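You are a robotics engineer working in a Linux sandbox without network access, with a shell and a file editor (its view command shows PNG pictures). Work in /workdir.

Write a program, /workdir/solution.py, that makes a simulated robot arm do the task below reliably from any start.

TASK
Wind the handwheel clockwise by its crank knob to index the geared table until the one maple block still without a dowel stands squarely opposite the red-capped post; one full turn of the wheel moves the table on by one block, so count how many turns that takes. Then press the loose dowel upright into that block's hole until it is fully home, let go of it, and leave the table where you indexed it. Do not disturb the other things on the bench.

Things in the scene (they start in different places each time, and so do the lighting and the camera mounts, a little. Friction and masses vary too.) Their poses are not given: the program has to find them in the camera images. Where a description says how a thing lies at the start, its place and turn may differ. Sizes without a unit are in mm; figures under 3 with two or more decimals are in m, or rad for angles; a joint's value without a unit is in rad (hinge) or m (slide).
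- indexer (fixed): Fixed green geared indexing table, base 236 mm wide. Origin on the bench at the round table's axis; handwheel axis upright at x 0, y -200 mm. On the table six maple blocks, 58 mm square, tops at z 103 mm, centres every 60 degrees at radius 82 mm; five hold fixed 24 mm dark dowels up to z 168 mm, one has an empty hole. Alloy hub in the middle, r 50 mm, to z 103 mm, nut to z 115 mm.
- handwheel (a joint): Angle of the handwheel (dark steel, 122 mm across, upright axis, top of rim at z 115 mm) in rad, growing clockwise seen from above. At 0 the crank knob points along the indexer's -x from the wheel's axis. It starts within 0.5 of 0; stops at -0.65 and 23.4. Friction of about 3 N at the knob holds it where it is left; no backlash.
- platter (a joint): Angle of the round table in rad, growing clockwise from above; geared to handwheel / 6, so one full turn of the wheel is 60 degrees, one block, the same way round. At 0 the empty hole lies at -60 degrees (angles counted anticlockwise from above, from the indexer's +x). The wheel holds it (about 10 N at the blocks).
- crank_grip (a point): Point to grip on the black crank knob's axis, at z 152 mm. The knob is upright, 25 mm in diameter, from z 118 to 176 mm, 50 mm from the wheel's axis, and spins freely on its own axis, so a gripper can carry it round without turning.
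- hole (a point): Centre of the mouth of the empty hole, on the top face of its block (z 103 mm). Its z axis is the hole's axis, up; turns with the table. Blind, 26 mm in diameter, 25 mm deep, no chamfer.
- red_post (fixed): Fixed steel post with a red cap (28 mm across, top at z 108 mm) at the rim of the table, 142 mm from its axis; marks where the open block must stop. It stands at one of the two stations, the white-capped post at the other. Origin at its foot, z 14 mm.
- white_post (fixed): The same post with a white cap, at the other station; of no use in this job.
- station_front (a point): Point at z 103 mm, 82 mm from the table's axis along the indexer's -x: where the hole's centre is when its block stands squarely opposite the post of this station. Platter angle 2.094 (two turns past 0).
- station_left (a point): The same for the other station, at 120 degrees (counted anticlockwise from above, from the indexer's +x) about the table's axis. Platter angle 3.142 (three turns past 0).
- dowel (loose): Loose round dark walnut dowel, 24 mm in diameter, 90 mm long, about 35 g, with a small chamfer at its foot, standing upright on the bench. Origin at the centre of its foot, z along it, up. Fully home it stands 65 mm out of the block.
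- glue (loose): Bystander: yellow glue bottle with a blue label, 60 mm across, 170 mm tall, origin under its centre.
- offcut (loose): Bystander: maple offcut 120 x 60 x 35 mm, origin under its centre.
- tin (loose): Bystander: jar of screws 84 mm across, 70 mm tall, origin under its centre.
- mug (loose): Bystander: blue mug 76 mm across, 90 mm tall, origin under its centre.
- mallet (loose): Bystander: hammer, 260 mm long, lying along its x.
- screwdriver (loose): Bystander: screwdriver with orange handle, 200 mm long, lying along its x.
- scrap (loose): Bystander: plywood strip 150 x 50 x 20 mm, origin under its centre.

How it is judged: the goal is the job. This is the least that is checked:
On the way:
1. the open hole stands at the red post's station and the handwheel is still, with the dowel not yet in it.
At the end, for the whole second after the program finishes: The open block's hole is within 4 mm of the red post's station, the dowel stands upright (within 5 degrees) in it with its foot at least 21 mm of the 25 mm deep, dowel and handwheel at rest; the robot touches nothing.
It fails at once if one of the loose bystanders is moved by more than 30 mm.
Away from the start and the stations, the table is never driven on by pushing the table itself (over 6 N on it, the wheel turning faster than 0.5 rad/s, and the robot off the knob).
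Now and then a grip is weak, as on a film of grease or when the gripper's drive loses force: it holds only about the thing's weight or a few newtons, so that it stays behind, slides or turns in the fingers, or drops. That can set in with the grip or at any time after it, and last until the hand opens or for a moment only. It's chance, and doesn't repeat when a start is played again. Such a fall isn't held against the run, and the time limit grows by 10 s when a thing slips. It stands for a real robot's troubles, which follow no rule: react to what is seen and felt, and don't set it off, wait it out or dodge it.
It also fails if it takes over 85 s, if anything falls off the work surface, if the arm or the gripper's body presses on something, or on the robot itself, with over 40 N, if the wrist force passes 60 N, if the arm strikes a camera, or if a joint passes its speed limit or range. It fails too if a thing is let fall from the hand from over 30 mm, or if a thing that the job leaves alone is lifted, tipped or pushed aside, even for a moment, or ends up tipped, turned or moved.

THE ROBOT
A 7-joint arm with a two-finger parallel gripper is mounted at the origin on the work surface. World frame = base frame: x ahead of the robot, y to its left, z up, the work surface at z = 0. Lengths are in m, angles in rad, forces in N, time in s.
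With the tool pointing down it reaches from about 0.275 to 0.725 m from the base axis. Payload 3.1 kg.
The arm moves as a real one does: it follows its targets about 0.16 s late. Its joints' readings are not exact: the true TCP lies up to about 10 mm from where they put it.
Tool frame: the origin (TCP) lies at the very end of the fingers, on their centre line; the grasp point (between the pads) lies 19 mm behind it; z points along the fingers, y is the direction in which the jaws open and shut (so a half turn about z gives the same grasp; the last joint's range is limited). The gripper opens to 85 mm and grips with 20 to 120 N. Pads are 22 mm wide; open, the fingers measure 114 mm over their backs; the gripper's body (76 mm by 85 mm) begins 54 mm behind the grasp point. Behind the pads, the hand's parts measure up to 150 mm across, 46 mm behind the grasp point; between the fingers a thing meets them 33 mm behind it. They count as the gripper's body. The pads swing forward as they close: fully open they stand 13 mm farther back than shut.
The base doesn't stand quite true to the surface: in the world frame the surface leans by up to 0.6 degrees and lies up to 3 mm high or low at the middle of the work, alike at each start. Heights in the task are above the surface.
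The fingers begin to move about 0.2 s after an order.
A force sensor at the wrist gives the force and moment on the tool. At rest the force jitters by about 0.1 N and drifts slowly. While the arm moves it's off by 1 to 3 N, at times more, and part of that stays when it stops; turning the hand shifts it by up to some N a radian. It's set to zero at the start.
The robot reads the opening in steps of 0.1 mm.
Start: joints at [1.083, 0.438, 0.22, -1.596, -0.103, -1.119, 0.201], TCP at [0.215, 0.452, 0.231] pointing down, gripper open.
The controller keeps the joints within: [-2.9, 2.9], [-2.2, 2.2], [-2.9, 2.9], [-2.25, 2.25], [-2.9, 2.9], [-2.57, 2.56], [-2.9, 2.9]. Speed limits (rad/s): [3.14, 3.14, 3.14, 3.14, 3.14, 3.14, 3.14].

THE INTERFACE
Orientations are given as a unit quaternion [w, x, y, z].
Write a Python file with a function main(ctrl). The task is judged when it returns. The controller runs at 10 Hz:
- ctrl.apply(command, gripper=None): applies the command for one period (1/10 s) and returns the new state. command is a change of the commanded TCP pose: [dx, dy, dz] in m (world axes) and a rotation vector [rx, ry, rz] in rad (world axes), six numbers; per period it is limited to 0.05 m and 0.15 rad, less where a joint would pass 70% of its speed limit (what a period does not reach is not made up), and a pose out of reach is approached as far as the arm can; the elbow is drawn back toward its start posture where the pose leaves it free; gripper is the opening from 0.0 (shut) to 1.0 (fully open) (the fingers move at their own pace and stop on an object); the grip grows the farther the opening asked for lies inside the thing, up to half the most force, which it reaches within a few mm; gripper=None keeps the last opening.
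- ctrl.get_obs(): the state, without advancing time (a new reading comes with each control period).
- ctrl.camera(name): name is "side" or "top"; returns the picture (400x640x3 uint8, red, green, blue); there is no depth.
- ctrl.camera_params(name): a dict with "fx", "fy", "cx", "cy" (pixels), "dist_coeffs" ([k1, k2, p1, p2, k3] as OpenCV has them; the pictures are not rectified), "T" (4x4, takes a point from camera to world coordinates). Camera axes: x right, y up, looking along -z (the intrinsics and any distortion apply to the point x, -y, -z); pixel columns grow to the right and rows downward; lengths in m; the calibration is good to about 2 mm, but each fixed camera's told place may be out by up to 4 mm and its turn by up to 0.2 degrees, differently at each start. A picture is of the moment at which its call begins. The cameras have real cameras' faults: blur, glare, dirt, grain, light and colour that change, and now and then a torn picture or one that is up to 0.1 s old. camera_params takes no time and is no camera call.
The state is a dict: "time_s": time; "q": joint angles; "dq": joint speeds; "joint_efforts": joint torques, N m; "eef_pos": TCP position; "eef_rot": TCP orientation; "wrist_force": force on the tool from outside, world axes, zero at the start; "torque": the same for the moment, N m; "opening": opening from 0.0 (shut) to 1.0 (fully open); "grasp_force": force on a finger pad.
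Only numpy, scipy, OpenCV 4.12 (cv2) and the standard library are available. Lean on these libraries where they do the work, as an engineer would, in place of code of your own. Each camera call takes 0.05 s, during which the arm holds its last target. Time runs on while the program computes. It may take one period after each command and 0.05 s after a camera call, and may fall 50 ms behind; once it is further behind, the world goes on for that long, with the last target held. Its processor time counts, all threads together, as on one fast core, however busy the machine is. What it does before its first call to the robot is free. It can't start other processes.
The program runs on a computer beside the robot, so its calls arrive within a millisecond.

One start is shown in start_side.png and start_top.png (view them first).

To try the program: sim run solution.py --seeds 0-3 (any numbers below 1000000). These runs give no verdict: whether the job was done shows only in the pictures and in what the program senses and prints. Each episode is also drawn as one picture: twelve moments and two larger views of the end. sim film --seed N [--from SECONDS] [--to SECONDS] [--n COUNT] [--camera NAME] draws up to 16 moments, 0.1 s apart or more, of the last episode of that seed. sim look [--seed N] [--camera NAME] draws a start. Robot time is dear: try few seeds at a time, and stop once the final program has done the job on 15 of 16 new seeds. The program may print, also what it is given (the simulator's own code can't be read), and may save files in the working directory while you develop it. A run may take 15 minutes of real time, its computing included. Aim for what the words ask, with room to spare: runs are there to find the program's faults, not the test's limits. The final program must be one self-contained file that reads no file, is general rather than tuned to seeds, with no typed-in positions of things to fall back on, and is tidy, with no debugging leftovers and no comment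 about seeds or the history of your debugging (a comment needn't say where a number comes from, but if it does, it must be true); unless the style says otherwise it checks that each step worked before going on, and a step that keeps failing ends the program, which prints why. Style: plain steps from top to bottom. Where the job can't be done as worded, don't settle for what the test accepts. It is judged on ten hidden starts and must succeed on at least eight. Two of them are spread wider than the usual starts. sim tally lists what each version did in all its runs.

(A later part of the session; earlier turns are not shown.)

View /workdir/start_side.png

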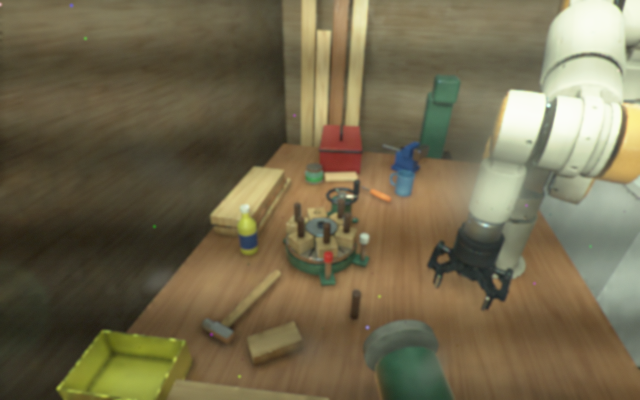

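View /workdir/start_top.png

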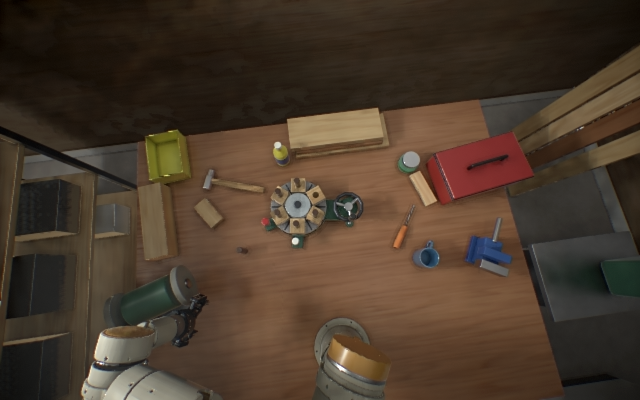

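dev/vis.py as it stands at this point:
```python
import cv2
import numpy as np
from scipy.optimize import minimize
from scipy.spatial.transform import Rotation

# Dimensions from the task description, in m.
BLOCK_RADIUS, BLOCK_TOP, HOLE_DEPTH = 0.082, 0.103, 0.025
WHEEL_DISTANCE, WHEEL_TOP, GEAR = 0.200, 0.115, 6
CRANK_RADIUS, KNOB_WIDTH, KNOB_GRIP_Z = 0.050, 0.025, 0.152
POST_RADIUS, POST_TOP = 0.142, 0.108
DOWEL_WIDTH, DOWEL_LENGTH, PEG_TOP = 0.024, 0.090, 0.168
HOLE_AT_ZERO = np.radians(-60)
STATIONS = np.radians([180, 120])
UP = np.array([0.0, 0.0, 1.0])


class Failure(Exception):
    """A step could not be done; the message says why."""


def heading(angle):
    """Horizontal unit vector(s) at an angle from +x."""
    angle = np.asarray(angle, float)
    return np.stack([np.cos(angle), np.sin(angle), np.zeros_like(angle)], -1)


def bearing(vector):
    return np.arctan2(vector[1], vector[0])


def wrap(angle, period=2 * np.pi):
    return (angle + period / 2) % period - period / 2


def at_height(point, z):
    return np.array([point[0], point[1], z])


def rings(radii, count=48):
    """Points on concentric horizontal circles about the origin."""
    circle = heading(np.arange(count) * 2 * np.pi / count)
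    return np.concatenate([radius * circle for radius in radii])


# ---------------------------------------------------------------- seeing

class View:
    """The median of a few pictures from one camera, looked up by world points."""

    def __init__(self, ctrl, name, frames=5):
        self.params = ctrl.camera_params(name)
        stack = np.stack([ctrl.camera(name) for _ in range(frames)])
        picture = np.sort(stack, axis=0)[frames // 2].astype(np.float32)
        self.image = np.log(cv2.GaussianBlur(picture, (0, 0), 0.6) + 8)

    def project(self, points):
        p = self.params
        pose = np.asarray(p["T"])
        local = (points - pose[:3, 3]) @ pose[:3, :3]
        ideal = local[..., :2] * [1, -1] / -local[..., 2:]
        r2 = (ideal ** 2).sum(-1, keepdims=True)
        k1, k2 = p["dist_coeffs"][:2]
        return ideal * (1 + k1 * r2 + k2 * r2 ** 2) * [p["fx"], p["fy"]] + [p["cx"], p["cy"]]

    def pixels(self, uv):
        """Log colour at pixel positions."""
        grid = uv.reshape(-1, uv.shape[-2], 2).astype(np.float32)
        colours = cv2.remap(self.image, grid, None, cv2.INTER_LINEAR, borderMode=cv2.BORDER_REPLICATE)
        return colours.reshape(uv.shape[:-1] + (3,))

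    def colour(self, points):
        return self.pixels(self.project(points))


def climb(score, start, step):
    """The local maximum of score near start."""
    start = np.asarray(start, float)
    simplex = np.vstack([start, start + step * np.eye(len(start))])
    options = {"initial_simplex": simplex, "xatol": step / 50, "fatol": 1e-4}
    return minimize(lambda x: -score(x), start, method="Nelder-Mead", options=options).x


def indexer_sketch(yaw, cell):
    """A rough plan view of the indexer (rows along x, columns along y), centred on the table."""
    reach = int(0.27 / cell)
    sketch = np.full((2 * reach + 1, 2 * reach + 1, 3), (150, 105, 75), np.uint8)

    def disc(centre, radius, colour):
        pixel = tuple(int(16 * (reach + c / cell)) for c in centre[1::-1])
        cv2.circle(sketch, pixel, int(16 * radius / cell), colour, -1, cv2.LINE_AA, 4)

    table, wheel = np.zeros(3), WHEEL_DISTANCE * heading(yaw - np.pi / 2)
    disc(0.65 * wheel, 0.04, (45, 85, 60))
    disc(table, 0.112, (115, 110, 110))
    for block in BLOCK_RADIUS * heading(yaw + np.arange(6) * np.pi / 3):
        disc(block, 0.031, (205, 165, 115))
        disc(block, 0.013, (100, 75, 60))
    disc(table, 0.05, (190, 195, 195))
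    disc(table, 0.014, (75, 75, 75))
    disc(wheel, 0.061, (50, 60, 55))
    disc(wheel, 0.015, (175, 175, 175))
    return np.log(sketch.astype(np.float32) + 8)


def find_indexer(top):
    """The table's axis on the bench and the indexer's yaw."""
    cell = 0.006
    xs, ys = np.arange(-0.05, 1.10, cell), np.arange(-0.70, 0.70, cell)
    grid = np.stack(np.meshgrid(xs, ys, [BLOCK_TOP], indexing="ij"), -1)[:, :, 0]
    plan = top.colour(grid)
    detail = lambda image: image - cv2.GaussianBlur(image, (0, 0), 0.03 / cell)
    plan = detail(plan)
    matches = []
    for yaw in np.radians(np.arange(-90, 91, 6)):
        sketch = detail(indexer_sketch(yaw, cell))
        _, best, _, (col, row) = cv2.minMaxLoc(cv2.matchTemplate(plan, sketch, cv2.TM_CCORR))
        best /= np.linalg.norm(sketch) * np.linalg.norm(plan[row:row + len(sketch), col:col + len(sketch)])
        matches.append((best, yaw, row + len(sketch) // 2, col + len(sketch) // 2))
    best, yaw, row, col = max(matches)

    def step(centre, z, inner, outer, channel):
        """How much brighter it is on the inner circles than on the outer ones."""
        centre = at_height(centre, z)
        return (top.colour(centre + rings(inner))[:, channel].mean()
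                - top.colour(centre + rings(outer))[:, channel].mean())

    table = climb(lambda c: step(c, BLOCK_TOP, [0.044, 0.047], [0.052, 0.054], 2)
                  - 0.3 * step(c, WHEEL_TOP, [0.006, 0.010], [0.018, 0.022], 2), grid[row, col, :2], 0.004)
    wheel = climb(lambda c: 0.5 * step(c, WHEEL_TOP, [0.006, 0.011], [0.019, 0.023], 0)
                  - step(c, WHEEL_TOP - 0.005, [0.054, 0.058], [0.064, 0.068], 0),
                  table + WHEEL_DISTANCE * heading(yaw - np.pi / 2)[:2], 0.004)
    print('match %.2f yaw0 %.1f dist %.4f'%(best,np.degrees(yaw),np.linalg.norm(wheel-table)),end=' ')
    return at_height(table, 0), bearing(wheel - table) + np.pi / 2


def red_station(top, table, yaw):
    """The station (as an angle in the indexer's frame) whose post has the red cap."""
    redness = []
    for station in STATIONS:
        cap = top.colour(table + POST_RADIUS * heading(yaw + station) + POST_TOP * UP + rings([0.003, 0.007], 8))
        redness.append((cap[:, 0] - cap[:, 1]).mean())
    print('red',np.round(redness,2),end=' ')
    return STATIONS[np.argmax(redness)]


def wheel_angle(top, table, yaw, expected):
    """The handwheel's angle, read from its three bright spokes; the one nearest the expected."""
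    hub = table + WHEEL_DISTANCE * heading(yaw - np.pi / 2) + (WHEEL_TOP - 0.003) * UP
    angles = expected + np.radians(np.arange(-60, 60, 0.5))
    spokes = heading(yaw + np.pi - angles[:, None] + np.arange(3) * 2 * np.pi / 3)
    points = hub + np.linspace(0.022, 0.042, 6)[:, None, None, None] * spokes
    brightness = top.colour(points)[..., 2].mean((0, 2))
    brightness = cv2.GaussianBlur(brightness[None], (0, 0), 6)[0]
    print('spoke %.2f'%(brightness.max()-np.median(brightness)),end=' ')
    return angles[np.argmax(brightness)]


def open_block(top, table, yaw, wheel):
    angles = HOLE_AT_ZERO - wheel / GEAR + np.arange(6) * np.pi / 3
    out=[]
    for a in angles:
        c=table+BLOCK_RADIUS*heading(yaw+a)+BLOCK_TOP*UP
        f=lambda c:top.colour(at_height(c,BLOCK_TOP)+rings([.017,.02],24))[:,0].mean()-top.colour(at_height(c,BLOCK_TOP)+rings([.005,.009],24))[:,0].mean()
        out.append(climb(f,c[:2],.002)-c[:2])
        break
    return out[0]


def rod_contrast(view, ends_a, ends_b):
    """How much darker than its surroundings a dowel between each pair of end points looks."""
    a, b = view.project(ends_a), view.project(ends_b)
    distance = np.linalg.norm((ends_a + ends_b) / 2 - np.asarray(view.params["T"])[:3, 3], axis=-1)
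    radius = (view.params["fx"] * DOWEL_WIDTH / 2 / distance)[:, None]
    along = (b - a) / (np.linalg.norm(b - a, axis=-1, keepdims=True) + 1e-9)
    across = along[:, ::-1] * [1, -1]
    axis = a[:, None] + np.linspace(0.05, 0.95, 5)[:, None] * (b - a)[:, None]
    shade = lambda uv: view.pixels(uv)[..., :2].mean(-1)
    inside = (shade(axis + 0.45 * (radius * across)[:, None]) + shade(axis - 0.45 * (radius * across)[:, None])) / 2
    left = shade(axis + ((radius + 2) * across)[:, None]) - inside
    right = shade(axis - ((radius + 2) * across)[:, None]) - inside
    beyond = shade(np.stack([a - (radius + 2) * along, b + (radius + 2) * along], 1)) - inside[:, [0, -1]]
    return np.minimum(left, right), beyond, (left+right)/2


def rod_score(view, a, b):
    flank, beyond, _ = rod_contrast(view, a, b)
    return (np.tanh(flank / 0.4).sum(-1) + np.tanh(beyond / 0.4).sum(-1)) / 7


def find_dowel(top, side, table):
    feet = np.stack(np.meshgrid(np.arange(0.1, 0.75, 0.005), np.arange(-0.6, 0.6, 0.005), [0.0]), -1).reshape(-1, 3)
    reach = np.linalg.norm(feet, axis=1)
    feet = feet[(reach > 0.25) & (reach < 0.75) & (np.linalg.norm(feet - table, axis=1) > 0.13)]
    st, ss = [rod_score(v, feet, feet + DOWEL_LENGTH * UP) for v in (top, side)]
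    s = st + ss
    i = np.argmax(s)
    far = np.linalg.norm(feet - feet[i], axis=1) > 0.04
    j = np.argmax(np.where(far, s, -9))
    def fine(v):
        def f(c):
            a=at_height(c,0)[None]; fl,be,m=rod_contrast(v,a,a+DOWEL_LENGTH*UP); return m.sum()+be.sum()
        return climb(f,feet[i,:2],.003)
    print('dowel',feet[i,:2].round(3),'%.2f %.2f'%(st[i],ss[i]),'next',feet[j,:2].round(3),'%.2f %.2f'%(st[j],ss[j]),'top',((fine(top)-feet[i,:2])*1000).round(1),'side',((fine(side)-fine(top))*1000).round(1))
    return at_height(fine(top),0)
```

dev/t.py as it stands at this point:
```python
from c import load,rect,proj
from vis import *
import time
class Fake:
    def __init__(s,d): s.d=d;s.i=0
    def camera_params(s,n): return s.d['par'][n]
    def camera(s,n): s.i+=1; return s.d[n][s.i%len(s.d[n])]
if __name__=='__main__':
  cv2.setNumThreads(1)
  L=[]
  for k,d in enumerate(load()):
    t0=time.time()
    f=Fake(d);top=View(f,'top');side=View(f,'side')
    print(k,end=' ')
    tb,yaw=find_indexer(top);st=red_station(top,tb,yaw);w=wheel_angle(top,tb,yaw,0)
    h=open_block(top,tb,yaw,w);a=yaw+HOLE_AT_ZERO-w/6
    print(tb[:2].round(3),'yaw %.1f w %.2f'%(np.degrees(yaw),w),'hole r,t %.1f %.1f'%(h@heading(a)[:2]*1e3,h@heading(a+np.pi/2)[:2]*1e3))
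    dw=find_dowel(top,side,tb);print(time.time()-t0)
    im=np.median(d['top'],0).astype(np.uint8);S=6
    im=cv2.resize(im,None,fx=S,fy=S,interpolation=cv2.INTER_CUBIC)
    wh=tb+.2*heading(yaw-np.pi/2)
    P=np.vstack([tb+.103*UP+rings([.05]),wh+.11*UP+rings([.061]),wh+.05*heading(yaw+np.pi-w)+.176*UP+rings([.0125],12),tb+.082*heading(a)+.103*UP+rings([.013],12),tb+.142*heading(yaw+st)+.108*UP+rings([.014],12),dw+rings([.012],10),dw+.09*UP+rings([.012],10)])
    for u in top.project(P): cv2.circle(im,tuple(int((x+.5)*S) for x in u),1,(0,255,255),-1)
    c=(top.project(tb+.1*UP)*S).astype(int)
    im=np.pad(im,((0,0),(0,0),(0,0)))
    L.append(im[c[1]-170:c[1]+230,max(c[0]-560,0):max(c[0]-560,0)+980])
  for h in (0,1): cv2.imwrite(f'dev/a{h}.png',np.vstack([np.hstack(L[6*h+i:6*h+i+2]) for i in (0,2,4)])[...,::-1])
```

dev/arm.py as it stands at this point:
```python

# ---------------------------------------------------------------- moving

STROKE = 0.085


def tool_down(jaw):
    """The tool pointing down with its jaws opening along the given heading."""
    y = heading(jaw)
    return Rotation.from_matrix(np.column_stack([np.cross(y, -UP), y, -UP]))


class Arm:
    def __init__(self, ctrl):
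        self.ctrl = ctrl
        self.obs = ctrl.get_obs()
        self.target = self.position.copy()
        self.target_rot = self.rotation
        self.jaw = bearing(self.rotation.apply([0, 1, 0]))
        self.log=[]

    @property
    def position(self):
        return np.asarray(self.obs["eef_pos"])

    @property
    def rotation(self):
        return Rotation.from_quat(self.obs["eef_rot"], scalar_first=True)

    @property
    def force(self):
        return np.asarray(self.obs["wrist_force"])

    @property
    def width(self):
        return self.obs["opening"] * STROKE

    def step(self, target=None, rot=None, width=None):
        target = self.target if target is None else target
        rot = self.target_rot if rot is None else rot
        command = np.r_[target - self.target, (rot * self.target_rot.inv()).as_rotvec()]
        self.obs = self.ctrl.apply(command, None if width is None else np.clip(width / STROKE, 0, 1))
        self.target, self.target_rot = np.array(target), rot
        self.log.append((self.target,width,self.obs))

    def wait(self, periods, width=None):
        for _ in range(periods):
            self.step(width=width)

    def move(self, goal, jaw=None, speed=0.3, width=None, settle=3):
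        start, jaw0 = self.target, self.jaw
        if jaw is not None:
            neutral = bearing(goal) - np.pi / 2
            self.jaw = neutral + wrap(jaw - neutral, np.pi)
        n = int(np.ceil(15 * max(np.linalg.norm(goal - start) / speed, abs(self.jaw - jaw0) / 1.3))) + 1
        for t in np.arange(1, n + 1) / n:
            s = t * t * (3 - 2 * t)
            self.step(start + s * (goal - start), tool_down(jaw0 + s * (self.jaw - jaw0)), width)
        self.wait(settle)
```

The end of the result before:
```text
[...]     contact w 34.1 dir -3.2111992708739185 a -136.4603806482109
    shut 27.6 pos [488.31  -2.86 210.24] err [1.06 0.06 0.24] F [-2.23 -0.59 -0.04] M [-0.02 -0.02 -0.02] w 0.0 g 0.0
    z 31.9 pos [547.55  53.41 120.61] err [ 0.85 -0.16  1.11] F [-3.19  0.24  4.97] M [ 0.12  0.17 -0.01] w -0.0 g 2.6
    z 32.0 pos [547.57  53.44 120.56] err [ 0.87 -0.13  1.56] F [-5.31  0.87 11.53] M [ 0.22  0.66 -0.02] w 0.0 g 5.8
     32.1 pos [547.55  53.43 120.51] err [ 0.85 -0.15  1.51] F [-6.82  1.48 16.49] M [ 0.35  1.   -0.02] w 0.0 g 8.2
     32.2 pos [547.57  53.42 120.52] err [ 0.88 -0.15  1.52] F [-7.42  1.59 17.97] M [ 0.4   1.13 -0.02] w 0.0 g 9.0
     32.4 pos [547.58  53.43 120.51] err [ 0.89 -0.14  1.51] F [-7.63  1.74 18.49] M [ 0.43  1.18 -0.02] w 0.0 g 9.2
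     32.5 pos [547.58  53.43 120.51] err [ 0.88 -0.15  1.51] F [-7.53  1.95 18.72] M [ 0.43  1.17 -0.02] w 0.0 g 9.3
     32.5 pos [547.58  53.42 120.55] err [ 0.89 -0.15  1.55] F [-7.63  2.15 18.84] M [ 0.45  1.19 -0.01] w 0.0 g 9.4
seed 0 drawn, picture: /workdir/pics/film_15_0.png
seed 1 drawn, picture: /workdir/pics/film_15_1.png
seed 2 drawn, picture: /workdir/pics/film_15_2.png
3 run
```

```bash
cd /workdir; python3 - <<'E'
s=open('dev/vis.py').read()
s=s[:s.index('def open_block')]
s=s.replace("    print('match %.2f yaw0 %.1f dist %.4f'%(best,np.degrees(yaw),np.linalg.norm(wheel-table)),end=' ')\n","""    if best < 0.2 or abs(np.linalg.norm(wheel - table) - WHEEL_DISTANCE) > 0.008:
        raise Failure("the indexer is not to be seen")
""").replace("    print('red',np.round(redness,2),end=' ')\n","""    if abs(redness[0] - redness[1]) < 0.05:
        raise Failure("cannot tell the red post from the white one")
""").replace("    print('spoke %.2f'%(brightness.max()-np.median(brightness)),end=' ')\n","")
s=s.replace("""        self.image = np.log(""","""        self.shift = np.zeros(3)
        self.image = np.log(""").replace("local = (points - pose[:3, 3])","local = (points + self.shift - pose[:3, 3])")
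s+='''def block_centres(table, yaw, wheel):
    """The centres of the six blocks' tops, anticlockwise from the open one."""
    angles = yaw + HOLE_AT_ZERO - wheel / GEAR + np.arange(6) * np.pi / 3
    return table + BLOCK_RADIUS * heading(angles) + BLOCK_TOP * UP


def rod_score(view, starts, ends):
    """How well (up to 1) each pair of end points fits a dark dowel on a lighter ground."""
    a, b = view.project(starts), view.project(ends)
    sight = (starts + ends) / 2 - np.asarray(view.params["T"])[:3, 3]
    distance = np.linalg.norm(sight, axis=-1, keepdims=True)
    radius = view.params["fx"] * DOWEL_WIDTH / 2 / distance
    end_on = np.abs((sight * (ends - starts)).sum(-1, keepdims=True)) / distance
    bulge = radius * end_on / np.linalg.norm(ends - starts, axis=-1, keepdims=True)
    along = (b - a) / (np.linalg.norm(b - a, axis=-1, keepdims=True) + 1e-9)
    across = along[:, ::-1] * [1, -1]
    axis = a[:, None] + np.linspace(0.05, 0.95, 5)[:, None] * (b - a)[:, None]

    def edge(points, normal, offset):
        inner, outer = (view.pixels(points + (normal * (offset + d))[:, None]) for d in (-1.7, 1.7))
        return np.tanh((outer - inner)[..., :2].mean(-1) / 0.4)

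    left, right = edge(axis, across, radius), edge(axis, -across, radius)
    tips = edge(a[:, None], -along, bulge) + edge(b[:, None], along, bulge)
    return (0.25 * (left + right).sum(1) + 0.5 * np.minimum(left, right).sum(1) + tips[:, 0]) / 7


def align_side_view(side, blocks):
    """Shift the side view so that it shows the fixed dowels where the top view has them."""
    pegs, rise = blocks[1:], (PEG_TOP - BLOCK_TOP) * UP
    fit = lambda xy: rod_score(side, pegs + at_height(xy, 0), pegs + at_height(xy, 0) + rise).mean()
    side.shift = at_height(max((climb(fit, [0, y], 0.004) for y in (-0.008, 0.008)), key=fit), 0)
    print('shift',(side.shift[:2]*1e3).round(1),'%.2f'%fit([0,0]),end=' ')


def open_block_seen(top, side, blocks):
    """The index of the block that looks least as if a dowel stood on it."""
    heads = blocks + (PEG_TOP - BLOCK_TOP) * UP
    a=rod_score(top, blocks, heads);b=rod_score(side, blocks, heads)
    print('open',(a+b).round(2),a.round(2),b.round(2))
    return np.argmin(a+b)


def find_dowel(top, side, table):
    cell=.005
    feet = np.stack(np.meshgrid(np.arange(0.1, 0.75, cell), np.arange(-0.6, 0.6, cell), [0.0]), -1).reshape(-1, 3)
    reach = np.linalg.norm(feet, axis=1)
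    feet = feet[(reach > 0.25) & (reach < 0.75) & (np.linalg.norm(feet - table, axis=1) > 0.15)]
    st, ss = [rod_score(v, feet, feet + DOWEL_LENGTH * UP) for v in (top, side)]
    s = st + ss
    i = np.argmax(s)
    far = np.linalg.norm(feet - feet[i], axis=1) > 0.04
    j = np.argmax(np.where(far, s, -9))
    def fine(*vs):
        def f(c):
            a=at_height(c,0)[None]; return sum(rod_score(v,a,a+DOWEL_LENGTH*UP)[0] for v in vs)
        return climb(f,feet[i,:2],.003)
    b=fine(top,side)
    print('dowel',b.round(3),'%.2f %.2f'%(st[i],ss[i]),'next',feet[j,:2].round(3),'%.2f %.2f'%(st[j],ss[j]),'top',((fine(top)-b)*1000).round(1),'side',((fine(side)-b)*1000).round(1))
    return at_height(b,0)
'''
open('dev/vis.py','w').write(s)
t=open('dev/t.py').read()
a=t.index("    h=open_block");b=t.index("    dw=find")
t=t[:a]+"    a=yaw+HOLE_AT_ZERO-w/6;bl=block_centres(tb,yaw,w);align_side_view(side,bl);open_block_seen(top,side,bl)\n"+t[b:].replace(";print(time.time()-t0)","")
open('dev/t.py','w').write(t)
E
python3 dev/t.py
```

```text
0 shift [-1.3 10.1] 0.56 open [0.47 1.42 1.18 1.15 1.17 0.85] [0.41 0.72 0.42 0.48 0.67 0.67] [0.06 0.71 0.75 0.67 0.5  0.17]
dowel [0.464 0.296] 0.84 0.83 next [ 0.52 -0.31] 0.02 0.82 top [-0.9  2.7] side [ 0.7 -2.2]
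1 shift [-0.2 -0.5] 0.61 open [0.49 1.24 1.43 1.32 1.61 1.07] [0.29 0.68 0.73 0.64 0.87 0.72] [0.2  0.56 0.7  0.68 0.75 0.35]
dowel [0.543 0.352] 0.80 0.87 next [ 0.32  -0.345] 0.41 0.41 top [-2.8 -1. ] side [ 0.7 -1.6]
2 shift [6.2 4.1] 0.51 open [0.61 1.25 1.41 1.42 1.25 0.65] [0.54 0.57 0.75 0.64 0.83 0.62] [0.07 0.68 0.66 0.78 0.43 0.03]
dowel [0.365 0.374] 0.78 0.45 next [ 0.675 -0.11 ] 0.08 0.78 top [1.8 6. ] side [ -1.1 -14.4]
3 shift [1.1 5.2] 0.54 open [0.71 1.35 1.41 1.49 1.37 0.85] [0.62 0.7  0.7  0.73 0.86 0.78] [0.08 0.66 0.71 0.76 0.51 0.07]
dowel [0.567 0.366] 0.64 0.73 next [ 0.485 -0.165] 0.78 0.15 top [-1.5 -2.2] side [ 0.2 -0.2]
4 shift [2.7 2.4] 0.52 open [0.61 1.16 1.46 1.56 1.38 0.81] [0.48 0.63 0.73 0.81 0.76 0.84] [ 0.13  0.53  0.73  0.75  0.62 -0.03]
dowel [0.598 0.277] 0.51 0.59 next [ 0.515 -0.2  ] 0.57 0.29 top [-4.8 -3.2] side [-1.2  6.1]
5 shift [-1.5 -0.1] 0.51 open [0.08 1.32 1.55 1.48 1.41 1.06] [0.38 0.87 0.9  0.92 0.86 0.72] [-0.29  0.45  0.65  0.56  0.54  0.33]
dowel [0.439 0.346] 0.79 0.70 next [ 0.56 -0.43] 0.47 0.64 top [-0.1 -0.7] side [-0.1  1.3]
6 shift [2.6 3. ] 0.39 open [0.55 1.26 1.39 1.4  1.17 0.68] [0.48 0.78 0.8  0.89 0.71 0.75] [ 0.06  0.48  0.59  0.51  0.46 -0.07]
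dowel [0.467 0.44 ] 0.49 0.57 next [0.11  0.595] 0.92 -0.02 top [ 1.8 -0.8] side [-0.8  3.1]
7 shift [0.7 5.1] 0.54 open [0.46 1.33 1.56 1.58 1.48 0.92] [0.5  0.8  0.85 0.84 0.88 0.83] [-0.04  0.53  0.71  0.74  0.61  0.09]
dowel [0.593 0.248] 0.82 0.48 next [ 0.49 -0.2 ] 0.65 0.26 top [-1.3 -1.1] side [-1.6  6.2]
8 shift [-1.5  1.7] 0.74 open [0.26 1.69 1.78 1.75 1.76 1.16] [0.41 0.94 0.93 0.95 0.89 0.74] [-0.15  0.75  0.86  0.79  0.87  0.42]
dowel [0.565 0.437] 0.97 0.93 next [ 0.26  -0.365] 0.52 0.27 top [-0.4  0.2] side [ 0.5 -1.1]
9 shift [-5.1 13.6] 0.52 open [0.66 1.37 1.48 1.4  1.52 1.  ] [0.61 0.78 0.87 0.86 0.86 0.8 ] [0.06 0.58 0.61 0.54 0.66 0.21]
dowel [0.443 0.451] 0.83 0.78 next [ 0.285 -0.34 ] 0.62 0.26 top [0.4 5.8] side [-0.  -1.6]
10 shift [ 8.  -0.8] 0.48 open [0.63 1.2  1.14 1.27 1.1  0.69] [0.53 0.62 0.49 0.61 0.6  0.68] [0.1  0.58 0.64 0.65 0.5  0.02]
dowel [ 0.423 -0.228] 0.07 0.79 next [ 0.635 -0.015] -0.01 0.70 top [-3.3  9.2] side [ 0.5 -3.4]
11 shift [5.9 8.8] 0.51 open [0.53 1.47 1.52 1.41 1.24 0.73] [0.42 0.82 0.84 0.82 0.71 0.66] [0.11 0.65 0.69 0.59 0.53 0.08]
dowel [0.574 0.325] 0.87 0.79 next [ 0.675 -0.13 ] 0.15 0.74 top [0.8 1.9] side [ 0.8 -2.4]
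```

```bash
cd /workdir; python3 - <<'E'
s=open('dev/vis.py').read()
s=s[:s.index('def open_block_seen')].replace("    print('shift',(side.shift[:2]*1e3).round(1),'%.2f'%fit([0,0]),end=' ')\n","")
s+='''def dowel_evidence(top, side, starts, ends):
    """The fit of a dowel between each pair of end points in both views; the side view is the surer."""
    return 0.4 * rod_score(top, starts, ends) + 0.6 * rod_score(side, starts, ends)


def free_bench(side, table, yaw, hand, cell):
    """Points of the bench within reach that are clear of, and not hidden by, the indexer and the hand."""
    span = np.arange(-MAX_REACH, MAX_REACH, cell)
    points = np.stack(np.meshgrid(span[span > 0.1], span, [0.0]), -1).reshape(-1, 3)
    reach = np.linalg.norm(points, axis=1)
    keep = (reach > MIN_REACH) & (reach < MAX_REACH)
    eye = at_height(np.asarray(side.params["T"])[:3, 3], 0)
    for centre, radius in ((table, 0.15), (wheel_axis(table, yaw), 0.09), (at_height(hand, 0), 0.12)):
        back = np.clip(((centre - points) * (eye - points)).sum(1) / ((eye - points) ** 2).sum(1), 0, 0.25)
        keep &= np.linalg.norm(points + back[:, None] * (eye - points) - centre, axis=1) > radius
    return points[keep]


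def find_standing_dowel(top, side, places):
    """The foot of the best upright dowel among the places, and its fit."""
    fit = lambda feet: dowel_evidence(top, side, feet, feet + DOWEL_LENGTH * UP)
    sc=fit(places);i=np.argmax(sc);j=np.argmax(np.where(np.linalg.norm(places-places[i],axis=1)>.04,sc,-9));print('dowel',places[i,:2].round(3),sc[i].round(2),'next',places[j,:2].round(3),sc[j].round(2)) #DBG
    xy = climb(lambda xy: fit(at_height(xy, 0)[None])[0], places[np.argmax(fit(places)), :2], 0.003)
    foot = at_height(xy, 0)
    return foot, fit(foot[None])[0]
'''
s=s.replace("def indexer_sketch","""def wheel_axis(table, yaw):
    return table + WHEEL_DISTANCE * heading(yaw - np.pi / 2)


def indexer_sketch""").replace("table + WHEEL_DISTANCE * heading(yaw - np.pi / 2) + (WH","wheel_axis(table, yaw) + (WH").replace("UP = np.array","MIN_REACH, MAX_REACH = 0.26, 0.74\nUP = np.array")
open('dev/vis.py','w').write(s)
t=open('dev/t.py').read()
t=t.replace(";open_block_seen(top,side,bl)","").replace("dw=find_dowel(top,side,tb)","dw,_=find_standing_dowel(top,side,free_bench(side,tb,yaw,d['obs']['eef_pos'],.005))")
open('dev/t.py','w').write(t)
E
python3 dev/t.py
cat > dev/arm.py <<'E'


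# ---------------------------------------------------------------- moving and feeling

STROKE, PAD_TO_TIP = 0.085, 0.019
TRAVEL_Z = 0.23


def tool_down(jaw):
    """The tool pointing down with its jaws opening along the given heading."""
    y = heading(jaw)
    return Rotation.from_matrix(np.column_stack([np.cross(y, -UP), y, -UP]))


def eased(periods):
    """Fractions of a way that starts and ends gently, one per control period."""
    t = np.linspace(0, 1, int(np.ceil(periods)) + 2)[1:]
    return t * t * (3 - 2 * t)


class Arm:
    """Absolute targets on top of the controller's incremental commands."""

    def __init__(self, ctrl):
        self.ctrl, self.obs = ctrl, ctrl.get_obs()
        self.target = self.position
        self.rotation = Rotation.from_quat(self.obs["eef_rot"], scalar_first=True)
        self.jaw = bearing(self.rotation.apply([0, 1, 0]))

    @property
    def position(self):
        return np.array(self.obs["eef_pos"])

    @property
    def force(self):
        return np.array(self.obs["wrist_force"])

    @property
    def width(self):
        return self.obs["opening"] * STROKE

    def holds(self, diameter):
        return abs(self.width - diameter) < 0.003

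    def step(self, target=None, rotation=None, width=None):
        target = self.target if target is None else target
        rotation = self.rotation if rotation is None else rotation
        command = np.r_[target - self.target, (rotation * self.rotation.inv()).as_rotvec()]
        self.obs = self.ctrl.apply(command, None if width is None else float(np.clip(width / STROKE, 0, 1)))
        self.target, self.rotation = np.array(target), rotation

    def wait(self, periods, width=None):
        """Stand still; returns the mean wrist force of the last few periods."""
        forces = []
        for _ in range(periods):
            self.step(width=width)
            forces.append(self.force)
        return np.mean(forces[-3:], axis=0)

    def move(self, goal, jaw=None, speed=0.4, width=None):
        """A straight move with the tool pointing down and its jaws turning to the heading jaw."""
        start, jaw_start = self.target, self.jaw
        self.jaw = self.jaw if jaw is None else jaw
        seconds = max(np.linalg.norm(goal - start) / speed, abs(self.jaw - jaw_start) / 1.4)
        for s in eased(15 * seconds):
            self.step(start + s * (goal - start), tool_down(jaw_start + s * (self.jaw - jaw_start)), width)

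    def rise(self, z=TRAVEL_Z, speed=0.3):
        self.move(at_height(self.target, max(z, self.target[2])), speed=speed)


def easy_jaw(jaw, place, turn=0.0):
    """jaw or its opposite, whichever leaves the last joint room for a further turn at that place."""
    neutral = bearing(place) - np.pi / 2 - turn / 2
    return neutral + wrap(jaw - neutral, np.pi)


def lower(arm, z, speed=0.08):
    """Go down around something with open fingers; give up if they land on it."""
    zero, start = arm.force, arm.target
    for s in eased(15 * (start[2] - z) / speed):
        arm.step(at_height(start, start[2] + s * (z - start[2])))
        if arm.force[2] - zero[2] > 6:
            arm.step(arm.position + 0.005 * UP)
            arm.rise()
            raise Failure("the fingers landed on something")


def pinch(arm, diameter):
    """Close slowly until a pad meets a fixed round pin; returns where the pin's axis crosses the jaws' line."""
    opening, axis = arm.width, heading(arm.jaw)
    zero = arm.wait(3)
    for width in np.arange(opening, diameter - 0.006, -0.0013):
        arm.step(width=width)
        push = (arm.force - zero) @ axis
        if abs(push) > 1.5 or arm.obs["grasp_force"] > 1.5:
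            pin = arm.position + np.sign(push) * (arm.width - diameter) / 2 * axis
            print('  pinch t %.1f off %.1f w %.1f push %.1f g %.1f'%(arm.obs['time_s'],(pin-arm.target)@axis*1e3,arm.width*1e3,push,arm.obs['grasp_force'])) #DBG
            arm.wait(3, width=opening)
            return pin
    arm.wait(4, width=opening)
    arm.rise()
    raise Failure("the fingers found nothing to feel")


def touch_down(arm, lowest, force, speed=0.006, over=None):
    """Creep down, yielding sideways, until pressing with that force (True) or reaching lowest (False)."""
    zero = arm.wait(3)
    while arm.target[2] > lowest:
        push = arm.force - zero
        if push[2] > force:
            return True
        sideways = at_height(push, 0)
        give = 0.00008 * sideways if np.linalg.norm(sideways) > 1.5 else 0
        arm.step(arm.target + give - (0.1 * speed if push[2] < 2 else 0.0002) * UP)
    return False


# ---------------------------------------------------------------- the steps of the job

def look(arm):
    """Draw the arm back out of both cameras' way and take their views."""
    arm.rise()
    park = at_height(0.42 * heading(-1.0), TRAVEL_Z)
    arm.move(park, easy_jaw(arm.jaw, park))
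    arm.wait(1)
    return View(arm.ctrl, "top"), View(arm.ctrl, "side")


def grip_knob(arm, axis, knob_bearing):
    """Feel for the knob along and across the crank, then grip it; returns the wheel's axis as the arm has it."""
    knob = axis + CRANK_RADIUS * heading(knob_bearing)
    jaw = easy_jaw(knob_bearing, knob, np.pi / 2)
    arm.move(at_height(knob, TRAVEL_Z), jaw, width=0.066)
    arm.move(at_height(knob, 0.195))
    lower(arm, KNOB_GRIP_Z - PAD_TO_TIP + 0.008)
    arm.wait(4, width=0.056)
    knob = at_height(pinch(arm, KNOB_WIDTH), arm.target[2])
    arm.move(knob, jaw + np.pi / 2, width=0.05)
    knob = at_height(pinch(arm, KNOB_WIDTH), arm.target[2])
    arm.move(knob)
    arm.wait(2)
    arm.wait(6, width=KNOB_WIDTH - 0.008)
    if not arm.holds(KNOB_WIDTH):
        arm.wait(6, width=0.066)
        raise Failure("the knob is not between the pads")
    return at_height(knob, 0) - CRANK_RADIUS * heading(knob_bearing)


def wind(arm, axis, angle):
    """Carry the knob clockwise round the wheel's axis, then let go; returns the angle covered with it in hand."""
    zero, height = arm.wait(2), arm.target[2]
    start = bearing(arm.target - axis)
    rate, ramp = 0.17, 0.025
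    done, speed = 0.0, 0.0
    while done != angle and arm.holds(KNOB_WIDTH):
        left = angle - done
        speed = min(rate, speed + ramp, np.sqrt(1.5 * ramp * abs(left)))
        done = angle if abs(left) <= speed else done + np.sign(left) * speed
        push, outward = arm.force - zero, heading(bearing(arm.position - axis))
        if np.linalg.norm(push) > 30:
            break
        axis = axis + 0.00005 * (push @ outward) * outward
        height += 0.00002 * push[2]
        arm.step(at_height(axis + CRANK_RADIUS * heading(start - done), height))
    arm.wait(4)
    covered = done + wrap(start - done - bearing(arm.position - axis))
    print('  wound %.2f of %.2f axis'%(covered,angle),axis*1e3,arm.width) #DBG
    arm.wait(6, width=0.066)
    return covered


def feel_hole(arm, blocks, offset):
    """The hole's place as the arm has it, from the distances to the fixed dowels on either side of it."""
    lines, distances = [], []
    for peg in blocks[[1, -1]]:
        line = heading(bearing(blocks[0] - peg))
        arm.move(at_height(peg + offset, 0.195), easy_jaw(bearing(line), peg), width=0.056)
        lower(arm, 0.145)
        arm.wait(4, width=0.042)
        felt = pinch(arm, DOWEL_WIDTH)
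        offset = offset + ((felt - peg - offset) @ line) * line
        lines.append(line[:2])
        distances.append(felt @ line + BLOCK_RADIUS)
        arm.rise(0.195)
    return at_height(np.linalg.solve(lines, distances), 0)


def pick_dowel(arm, foot, obstacle):
    """Centre the standing dowel with one squeeze, grip it crosswise and lift it.

    Returns the place of its foot relative to the TCP."""
    grip_z = 0.056
    jaw, turn = bearing(obstacle - foot) + np.pi / 4, np.pi / 2
    if abs(np.sin(jaw)) < abs(np.cos(jaw)):
        jaw, turn = jaw + turn, -turn
    jaw = easy_jaw(jaw, foot, turn)
    arm.move(at_height(foot, TRAVEL_Z), jaw, width=0.068)
    arm.move(at_height(foot, 0.115))
    lower(arm, grip_z)
    for width in np.linspace(0.056, DOWEL_WIDTH - 0.003, 8):
        arm.step(width=width)
    arm.wait(3)
    centred = arm.position
    print('  squeeze',arm.width*1e3,arm.obs['grasp_force']) #DBG
    arm.wait(4, width=0.05)
    arm.move(arm.target, jaw + turn)
    for width in np.linspace(0.04, DOWEL_WIDTH - 0.008, 6):
        arm.step(width=width)
    arm.wait(3)
    held = at_height(((centred - arm.position) @ heading(jaw)) * heading(jaw), -arm.position[2])
    print('  grip',arm.width*1e3,arm.obs['grasp_force'],held*1e3) #DBG
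    arm.rise(0.08, speed=0.1)
    arm.wait(2)
    if not arm.holds(DOWEL_WIDTH):
        arm.wait(5, width=0.068)
        raise Failure("the dowel did not come up with the hand")
    return held


def insert(arm, hole, held):
    """Lower the held dowel into the hole, trying close by where it lands on the block."""
    mouth = at_height(hole, BLOCK_TOP) - held
    clear = PEG_TOP + 0.025 - held[2]
    arm.rise(clear)
    arm.move(at_height(mouth, clear), speed=0.3)
    arm.move(mouth + 0.008 * UP, speed=0.12)
    for nudge in np.vstack([np.zeros(3), rings([0.002], 6), rings([0.004], 10)]):
        if not arm.holds(DOWEL_WIDTH):
            raise Failure("the dowel slipped out of the fingers")
        arm.move(at_height(mouth + nudge, arm.target[2]))
        touch_down(arm, mouth[2] - HOLE_DEPTH - 0.008, 8, speed=0.008)
        print('  insert t %.1f'%arm.obs['time_s'],(arm.position-mouth)*1e3,arm.force) #DBG
        if arm.position[2] < mouth[2] - 0.7 * HOLE_DEPTH:
            arm.wait(6, width=0.05)
            return
        arm.move(at_height(arm.target, arm.position[2] + 0.002))
    raise Failure("the dowel does not enter the hole")


def height_of(arm, place):
    """Press on the top of a dowel with shut fingers; returns the TCP's height there."""
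    arm.move(at_height(place, 0.195), width=0)
    arm.move(at_height(place, PEG_TOP + 0.012), speed=0.1)
    touched = touch_down(arm, PEG_TOP - 0.008, 8)
    height = arm.position[2]
    arm.rise(0.195)
    print('  height',touched,height*1e3) #DBG
    return height


def main(ctrl):
    np.set_printoptions(precision=2,suppress=True,linewidth=200) #DBG
    arm = Arm(ctrl)
    top = View(ctrl, "top")
    table, yaw = find_indexer(top)
    station = red_station(top, table, yaw)
    goal = GEAR * ((HOLE_AT_ZERO - station) % (2 * np.pi))
    wheel = wheel_angle(top, table, yaw, 0)
    print(table,np.degrees(yaw),wheel,goal)
    axis = grip_knob(arm, wheel_axis(table, yaw), yaw + np.pi - wheel)
    offset = axis - wheel_axis(table, yaw)
    print('offset',offset*1e3,axis*1e3)
    wheel += wind(arm, axis, goal - wheel)
    top, side = look(arm)
    wheel = wheel_angle(top, table, yaw, wheel)
    blocks = block_centres(table, yaw, wheel)
    align_side_view(side, blocks)
    print('t',arm.obs['time_s'],'wheel err',wheel-goal,'open',dowel_evidence(top,side,blocks,blocks+.065*UP))
    foot,fit = find_standing_dowel(top, side, free_bench(side, table, yaw, arm.position, 0.005))
    hole = feel_hole(arm, blocks, offset)
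    offset = hole - at_height(blocks[0], 0)
    print('t',arm.obs['time_s'],'offset',offset*1e3)
    posts = table + POST_RADIUS * heading(yaw + STATIONS)
    arm.rise()
    held = pick_dowel(arm, foot + offset, posts[np.argmin(np.linalg.norm(posts - foot, axis=1))]+offset)
    print('t',arm.obs['time_s'])
    insert(arm, hole, held)
    arm.rise(0.195)
    arm.wait(5,width=0)
    height_of(arm, hole); height_of(arm, blocks[1]+offset)
    arm.rise()
E
cat > dev/tail.py <<'E'


_main = main
class _Rec:
    def __init__(s,c): s.c=c; s.log=[]; s.pics=[]
    def apply(s,cmd,g=None):
        o=s.c.apply(cmd,g); s.log.append((np.array(cmd),g,o)); return o
    def get_obs(s): return s.c.get_obs()
    def camera_params(s,n): return s.c.camera_params(n)
    def camera(s,n):
        im=s.c.camera(n); s.pics.append((n,len(s.log),im)); return im
def main(ctrl):
    import pickle,os
    r=_Rec(ctrl)
    try: _main(r)
    finally:
        par={n:ctrl.camera_params(n) for n in('side','top')}
        name='/workdir/logs/%d_%d.pkl'%(len(os.listdir('/workdir/logs')),int(abs(par['top']['T'][0][0])*1e6)%1000)
        print('LOG',name)
        pickle.dump({'log':r.log,'pics':r.pics,'par':par},open(name,'wb'))
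E
mkdir -p logs; cat dev/vis.py dev/arm.py dev/tail.py > dev/e2.py; sim run dev/e2.py --seeds 0-1
```

```text
0 dowel [0.465 0.295] 0.84 next [ 0.26 -0.4 ] 0.26
1 dowel [0.545 0.35 ] 0.84 next [ 0.32  -0.345] 0.41
2 dowel [0.365 0.375] 0.58 next [ 0.315 -0.365] 0.4
3 dowel [0.565 0.365] 0.7 next [ 0.265 -0.595] 0.41
4 dowel [0.6   0.275] 0.56 next [ 0.265 -0.345] 0.37
5 dowel [0.44  0.345] 0.74 next [0.52  0.425] 0.36
6 dowel [0.465 0.44 ] 0.53 next [ 0.26  -0.615] 0.45
7 dowel [0.59 0.25] 0.62 next [ 0.335 -0.395] 0.27
8 dowel [0.565 0.435] 0.95 next [0.555 0.485] 0.38
9 dowel [0.445 0.45 ] 0.8 next [0.55 0.43] 0.41
10 dowel [0.325 0.28 ] 0.38 next [ 0.23  -0.385] 0.26
11 dowel [0.575 0.325] 0.82 next [ 0.34  -0.335] 0.36
seed 0: ran (68.97 s, 0.12 s of it while the program computed)
  peaks (forces smoothed over 0.04 s; joint_speed as a share of its limit): {'wrist_N': 31.68, 'joint_speed': 0.44}
  printed:
    [0.58 0.07 0.  ] -7.935521859124727 -0.39269908169872414 12.566370614359174
      pinch t 7.1 off -8.3 w 37.8 push -3.1 g 1.4
      pinch t 11.6 off 2.0 w 26.6 push 2.2 g 1.3
    offset [ 9.38 -0.29  0.  ] [ 559.4  -132.09    0.  ]
      wound 12.94 of 12.96 axis [ 558.3  -132.78    0.  ] 0.023704449648711944
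    t 24.4667 wheel err -0.044321906113367504 open [0.05 0.49 0.82 0.7  0.61 0.57]
    dowel [0.47 0.29] 0.83 next [0.51 0.2 ] 0.24
      pinch t 30.0 off -2.7 w 29.1 push -4.3 g 2.0
      pinch t 35.5 off -0.8 w 23.9 push -0.9 g 1.9
    t 36.1667 offset [9.22 2.54 0.  ]
      squeeze 22.565807962529274 58.67297887802124
      grip 22.565807962529274 58.64083528518677 [  0.2    0.87 -56.09]
    t 47.2667
      insert t 53.5 [ 0.97 -0.23 -8.28] [-4.19  1.74 12.81]
      insert t 54.8 [ 1.36 -0.18 -8.54] [-9.87  3.55 24.17]
      insert t 56.2 [ 4.05  1.21 -7.58] [-4.    1.08 19.57]
      insert t 60.4 [ -0.11   1.4  -32.2 ] [-1.11  0.35 -0.15]
      height True 173.8180596553918
      height True 173.75849341201908
    LOG /workdir/logs/1_278.pkl
seed 1: ran (61.18 s, 0.13 s of it while the program computed)
  peaks (forces smoothed over 0.04 s; joint_speed as a share of its limit): {'wrist_N': 39.46, 'joint_speed': 0.54}
  printed:
    [ 0.62 -0.01  0.  ] 7.262214646132872 0.24434609527920614 18.84955592153876
      pinch t 7.1 off -10.4 w 41.7 push -3.4 g 1.8
      pinch t 11.6 off 1.7 w 26.6 push 1.6 g 0.8
    offset [10.89 -3.09  0.  ] [ 655.8  -215.74    0.  ]
      wound 7.18 of 18.61 axis [ 655.98 -223.44    0.  ] 0.023600936768149883
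    t 21.125 wheel err -11.498938176063737 open [0.09 0.6  0.55 0.64 0.66 0.79]
    dowel [0.55 0.35] 0.87 next [0.52 0.1 ] 0.4
      pinch t 27.0 off 1.5 w 27.7 push 3.2 g 1.6
      pinch t 33.6 off 0.4 w 23.8 push -3.2 g 1.9
    t 34.2833 offset [ 9.4  -3.42  0.  ]
      squeeze 22.565807962529274 58.663782477378845
      grip 22.565807962529274 58.63988399505615 [ -0.32   0.35 -58.15]
    t 42.8833
      insert t 52.5 [  1.09  -0.45 -27.44] [-0.34  4.96  9.33]
      height True 173.8695912405604
      height True 173.87070821804372
    LOG /workdir/logs/0_284.pkl
seed 0 drawn, picture: /workdir/pics/film_17_0.png
seed 1 drawn, picture: /workdir/pics/film_17_1.png
2 run
```

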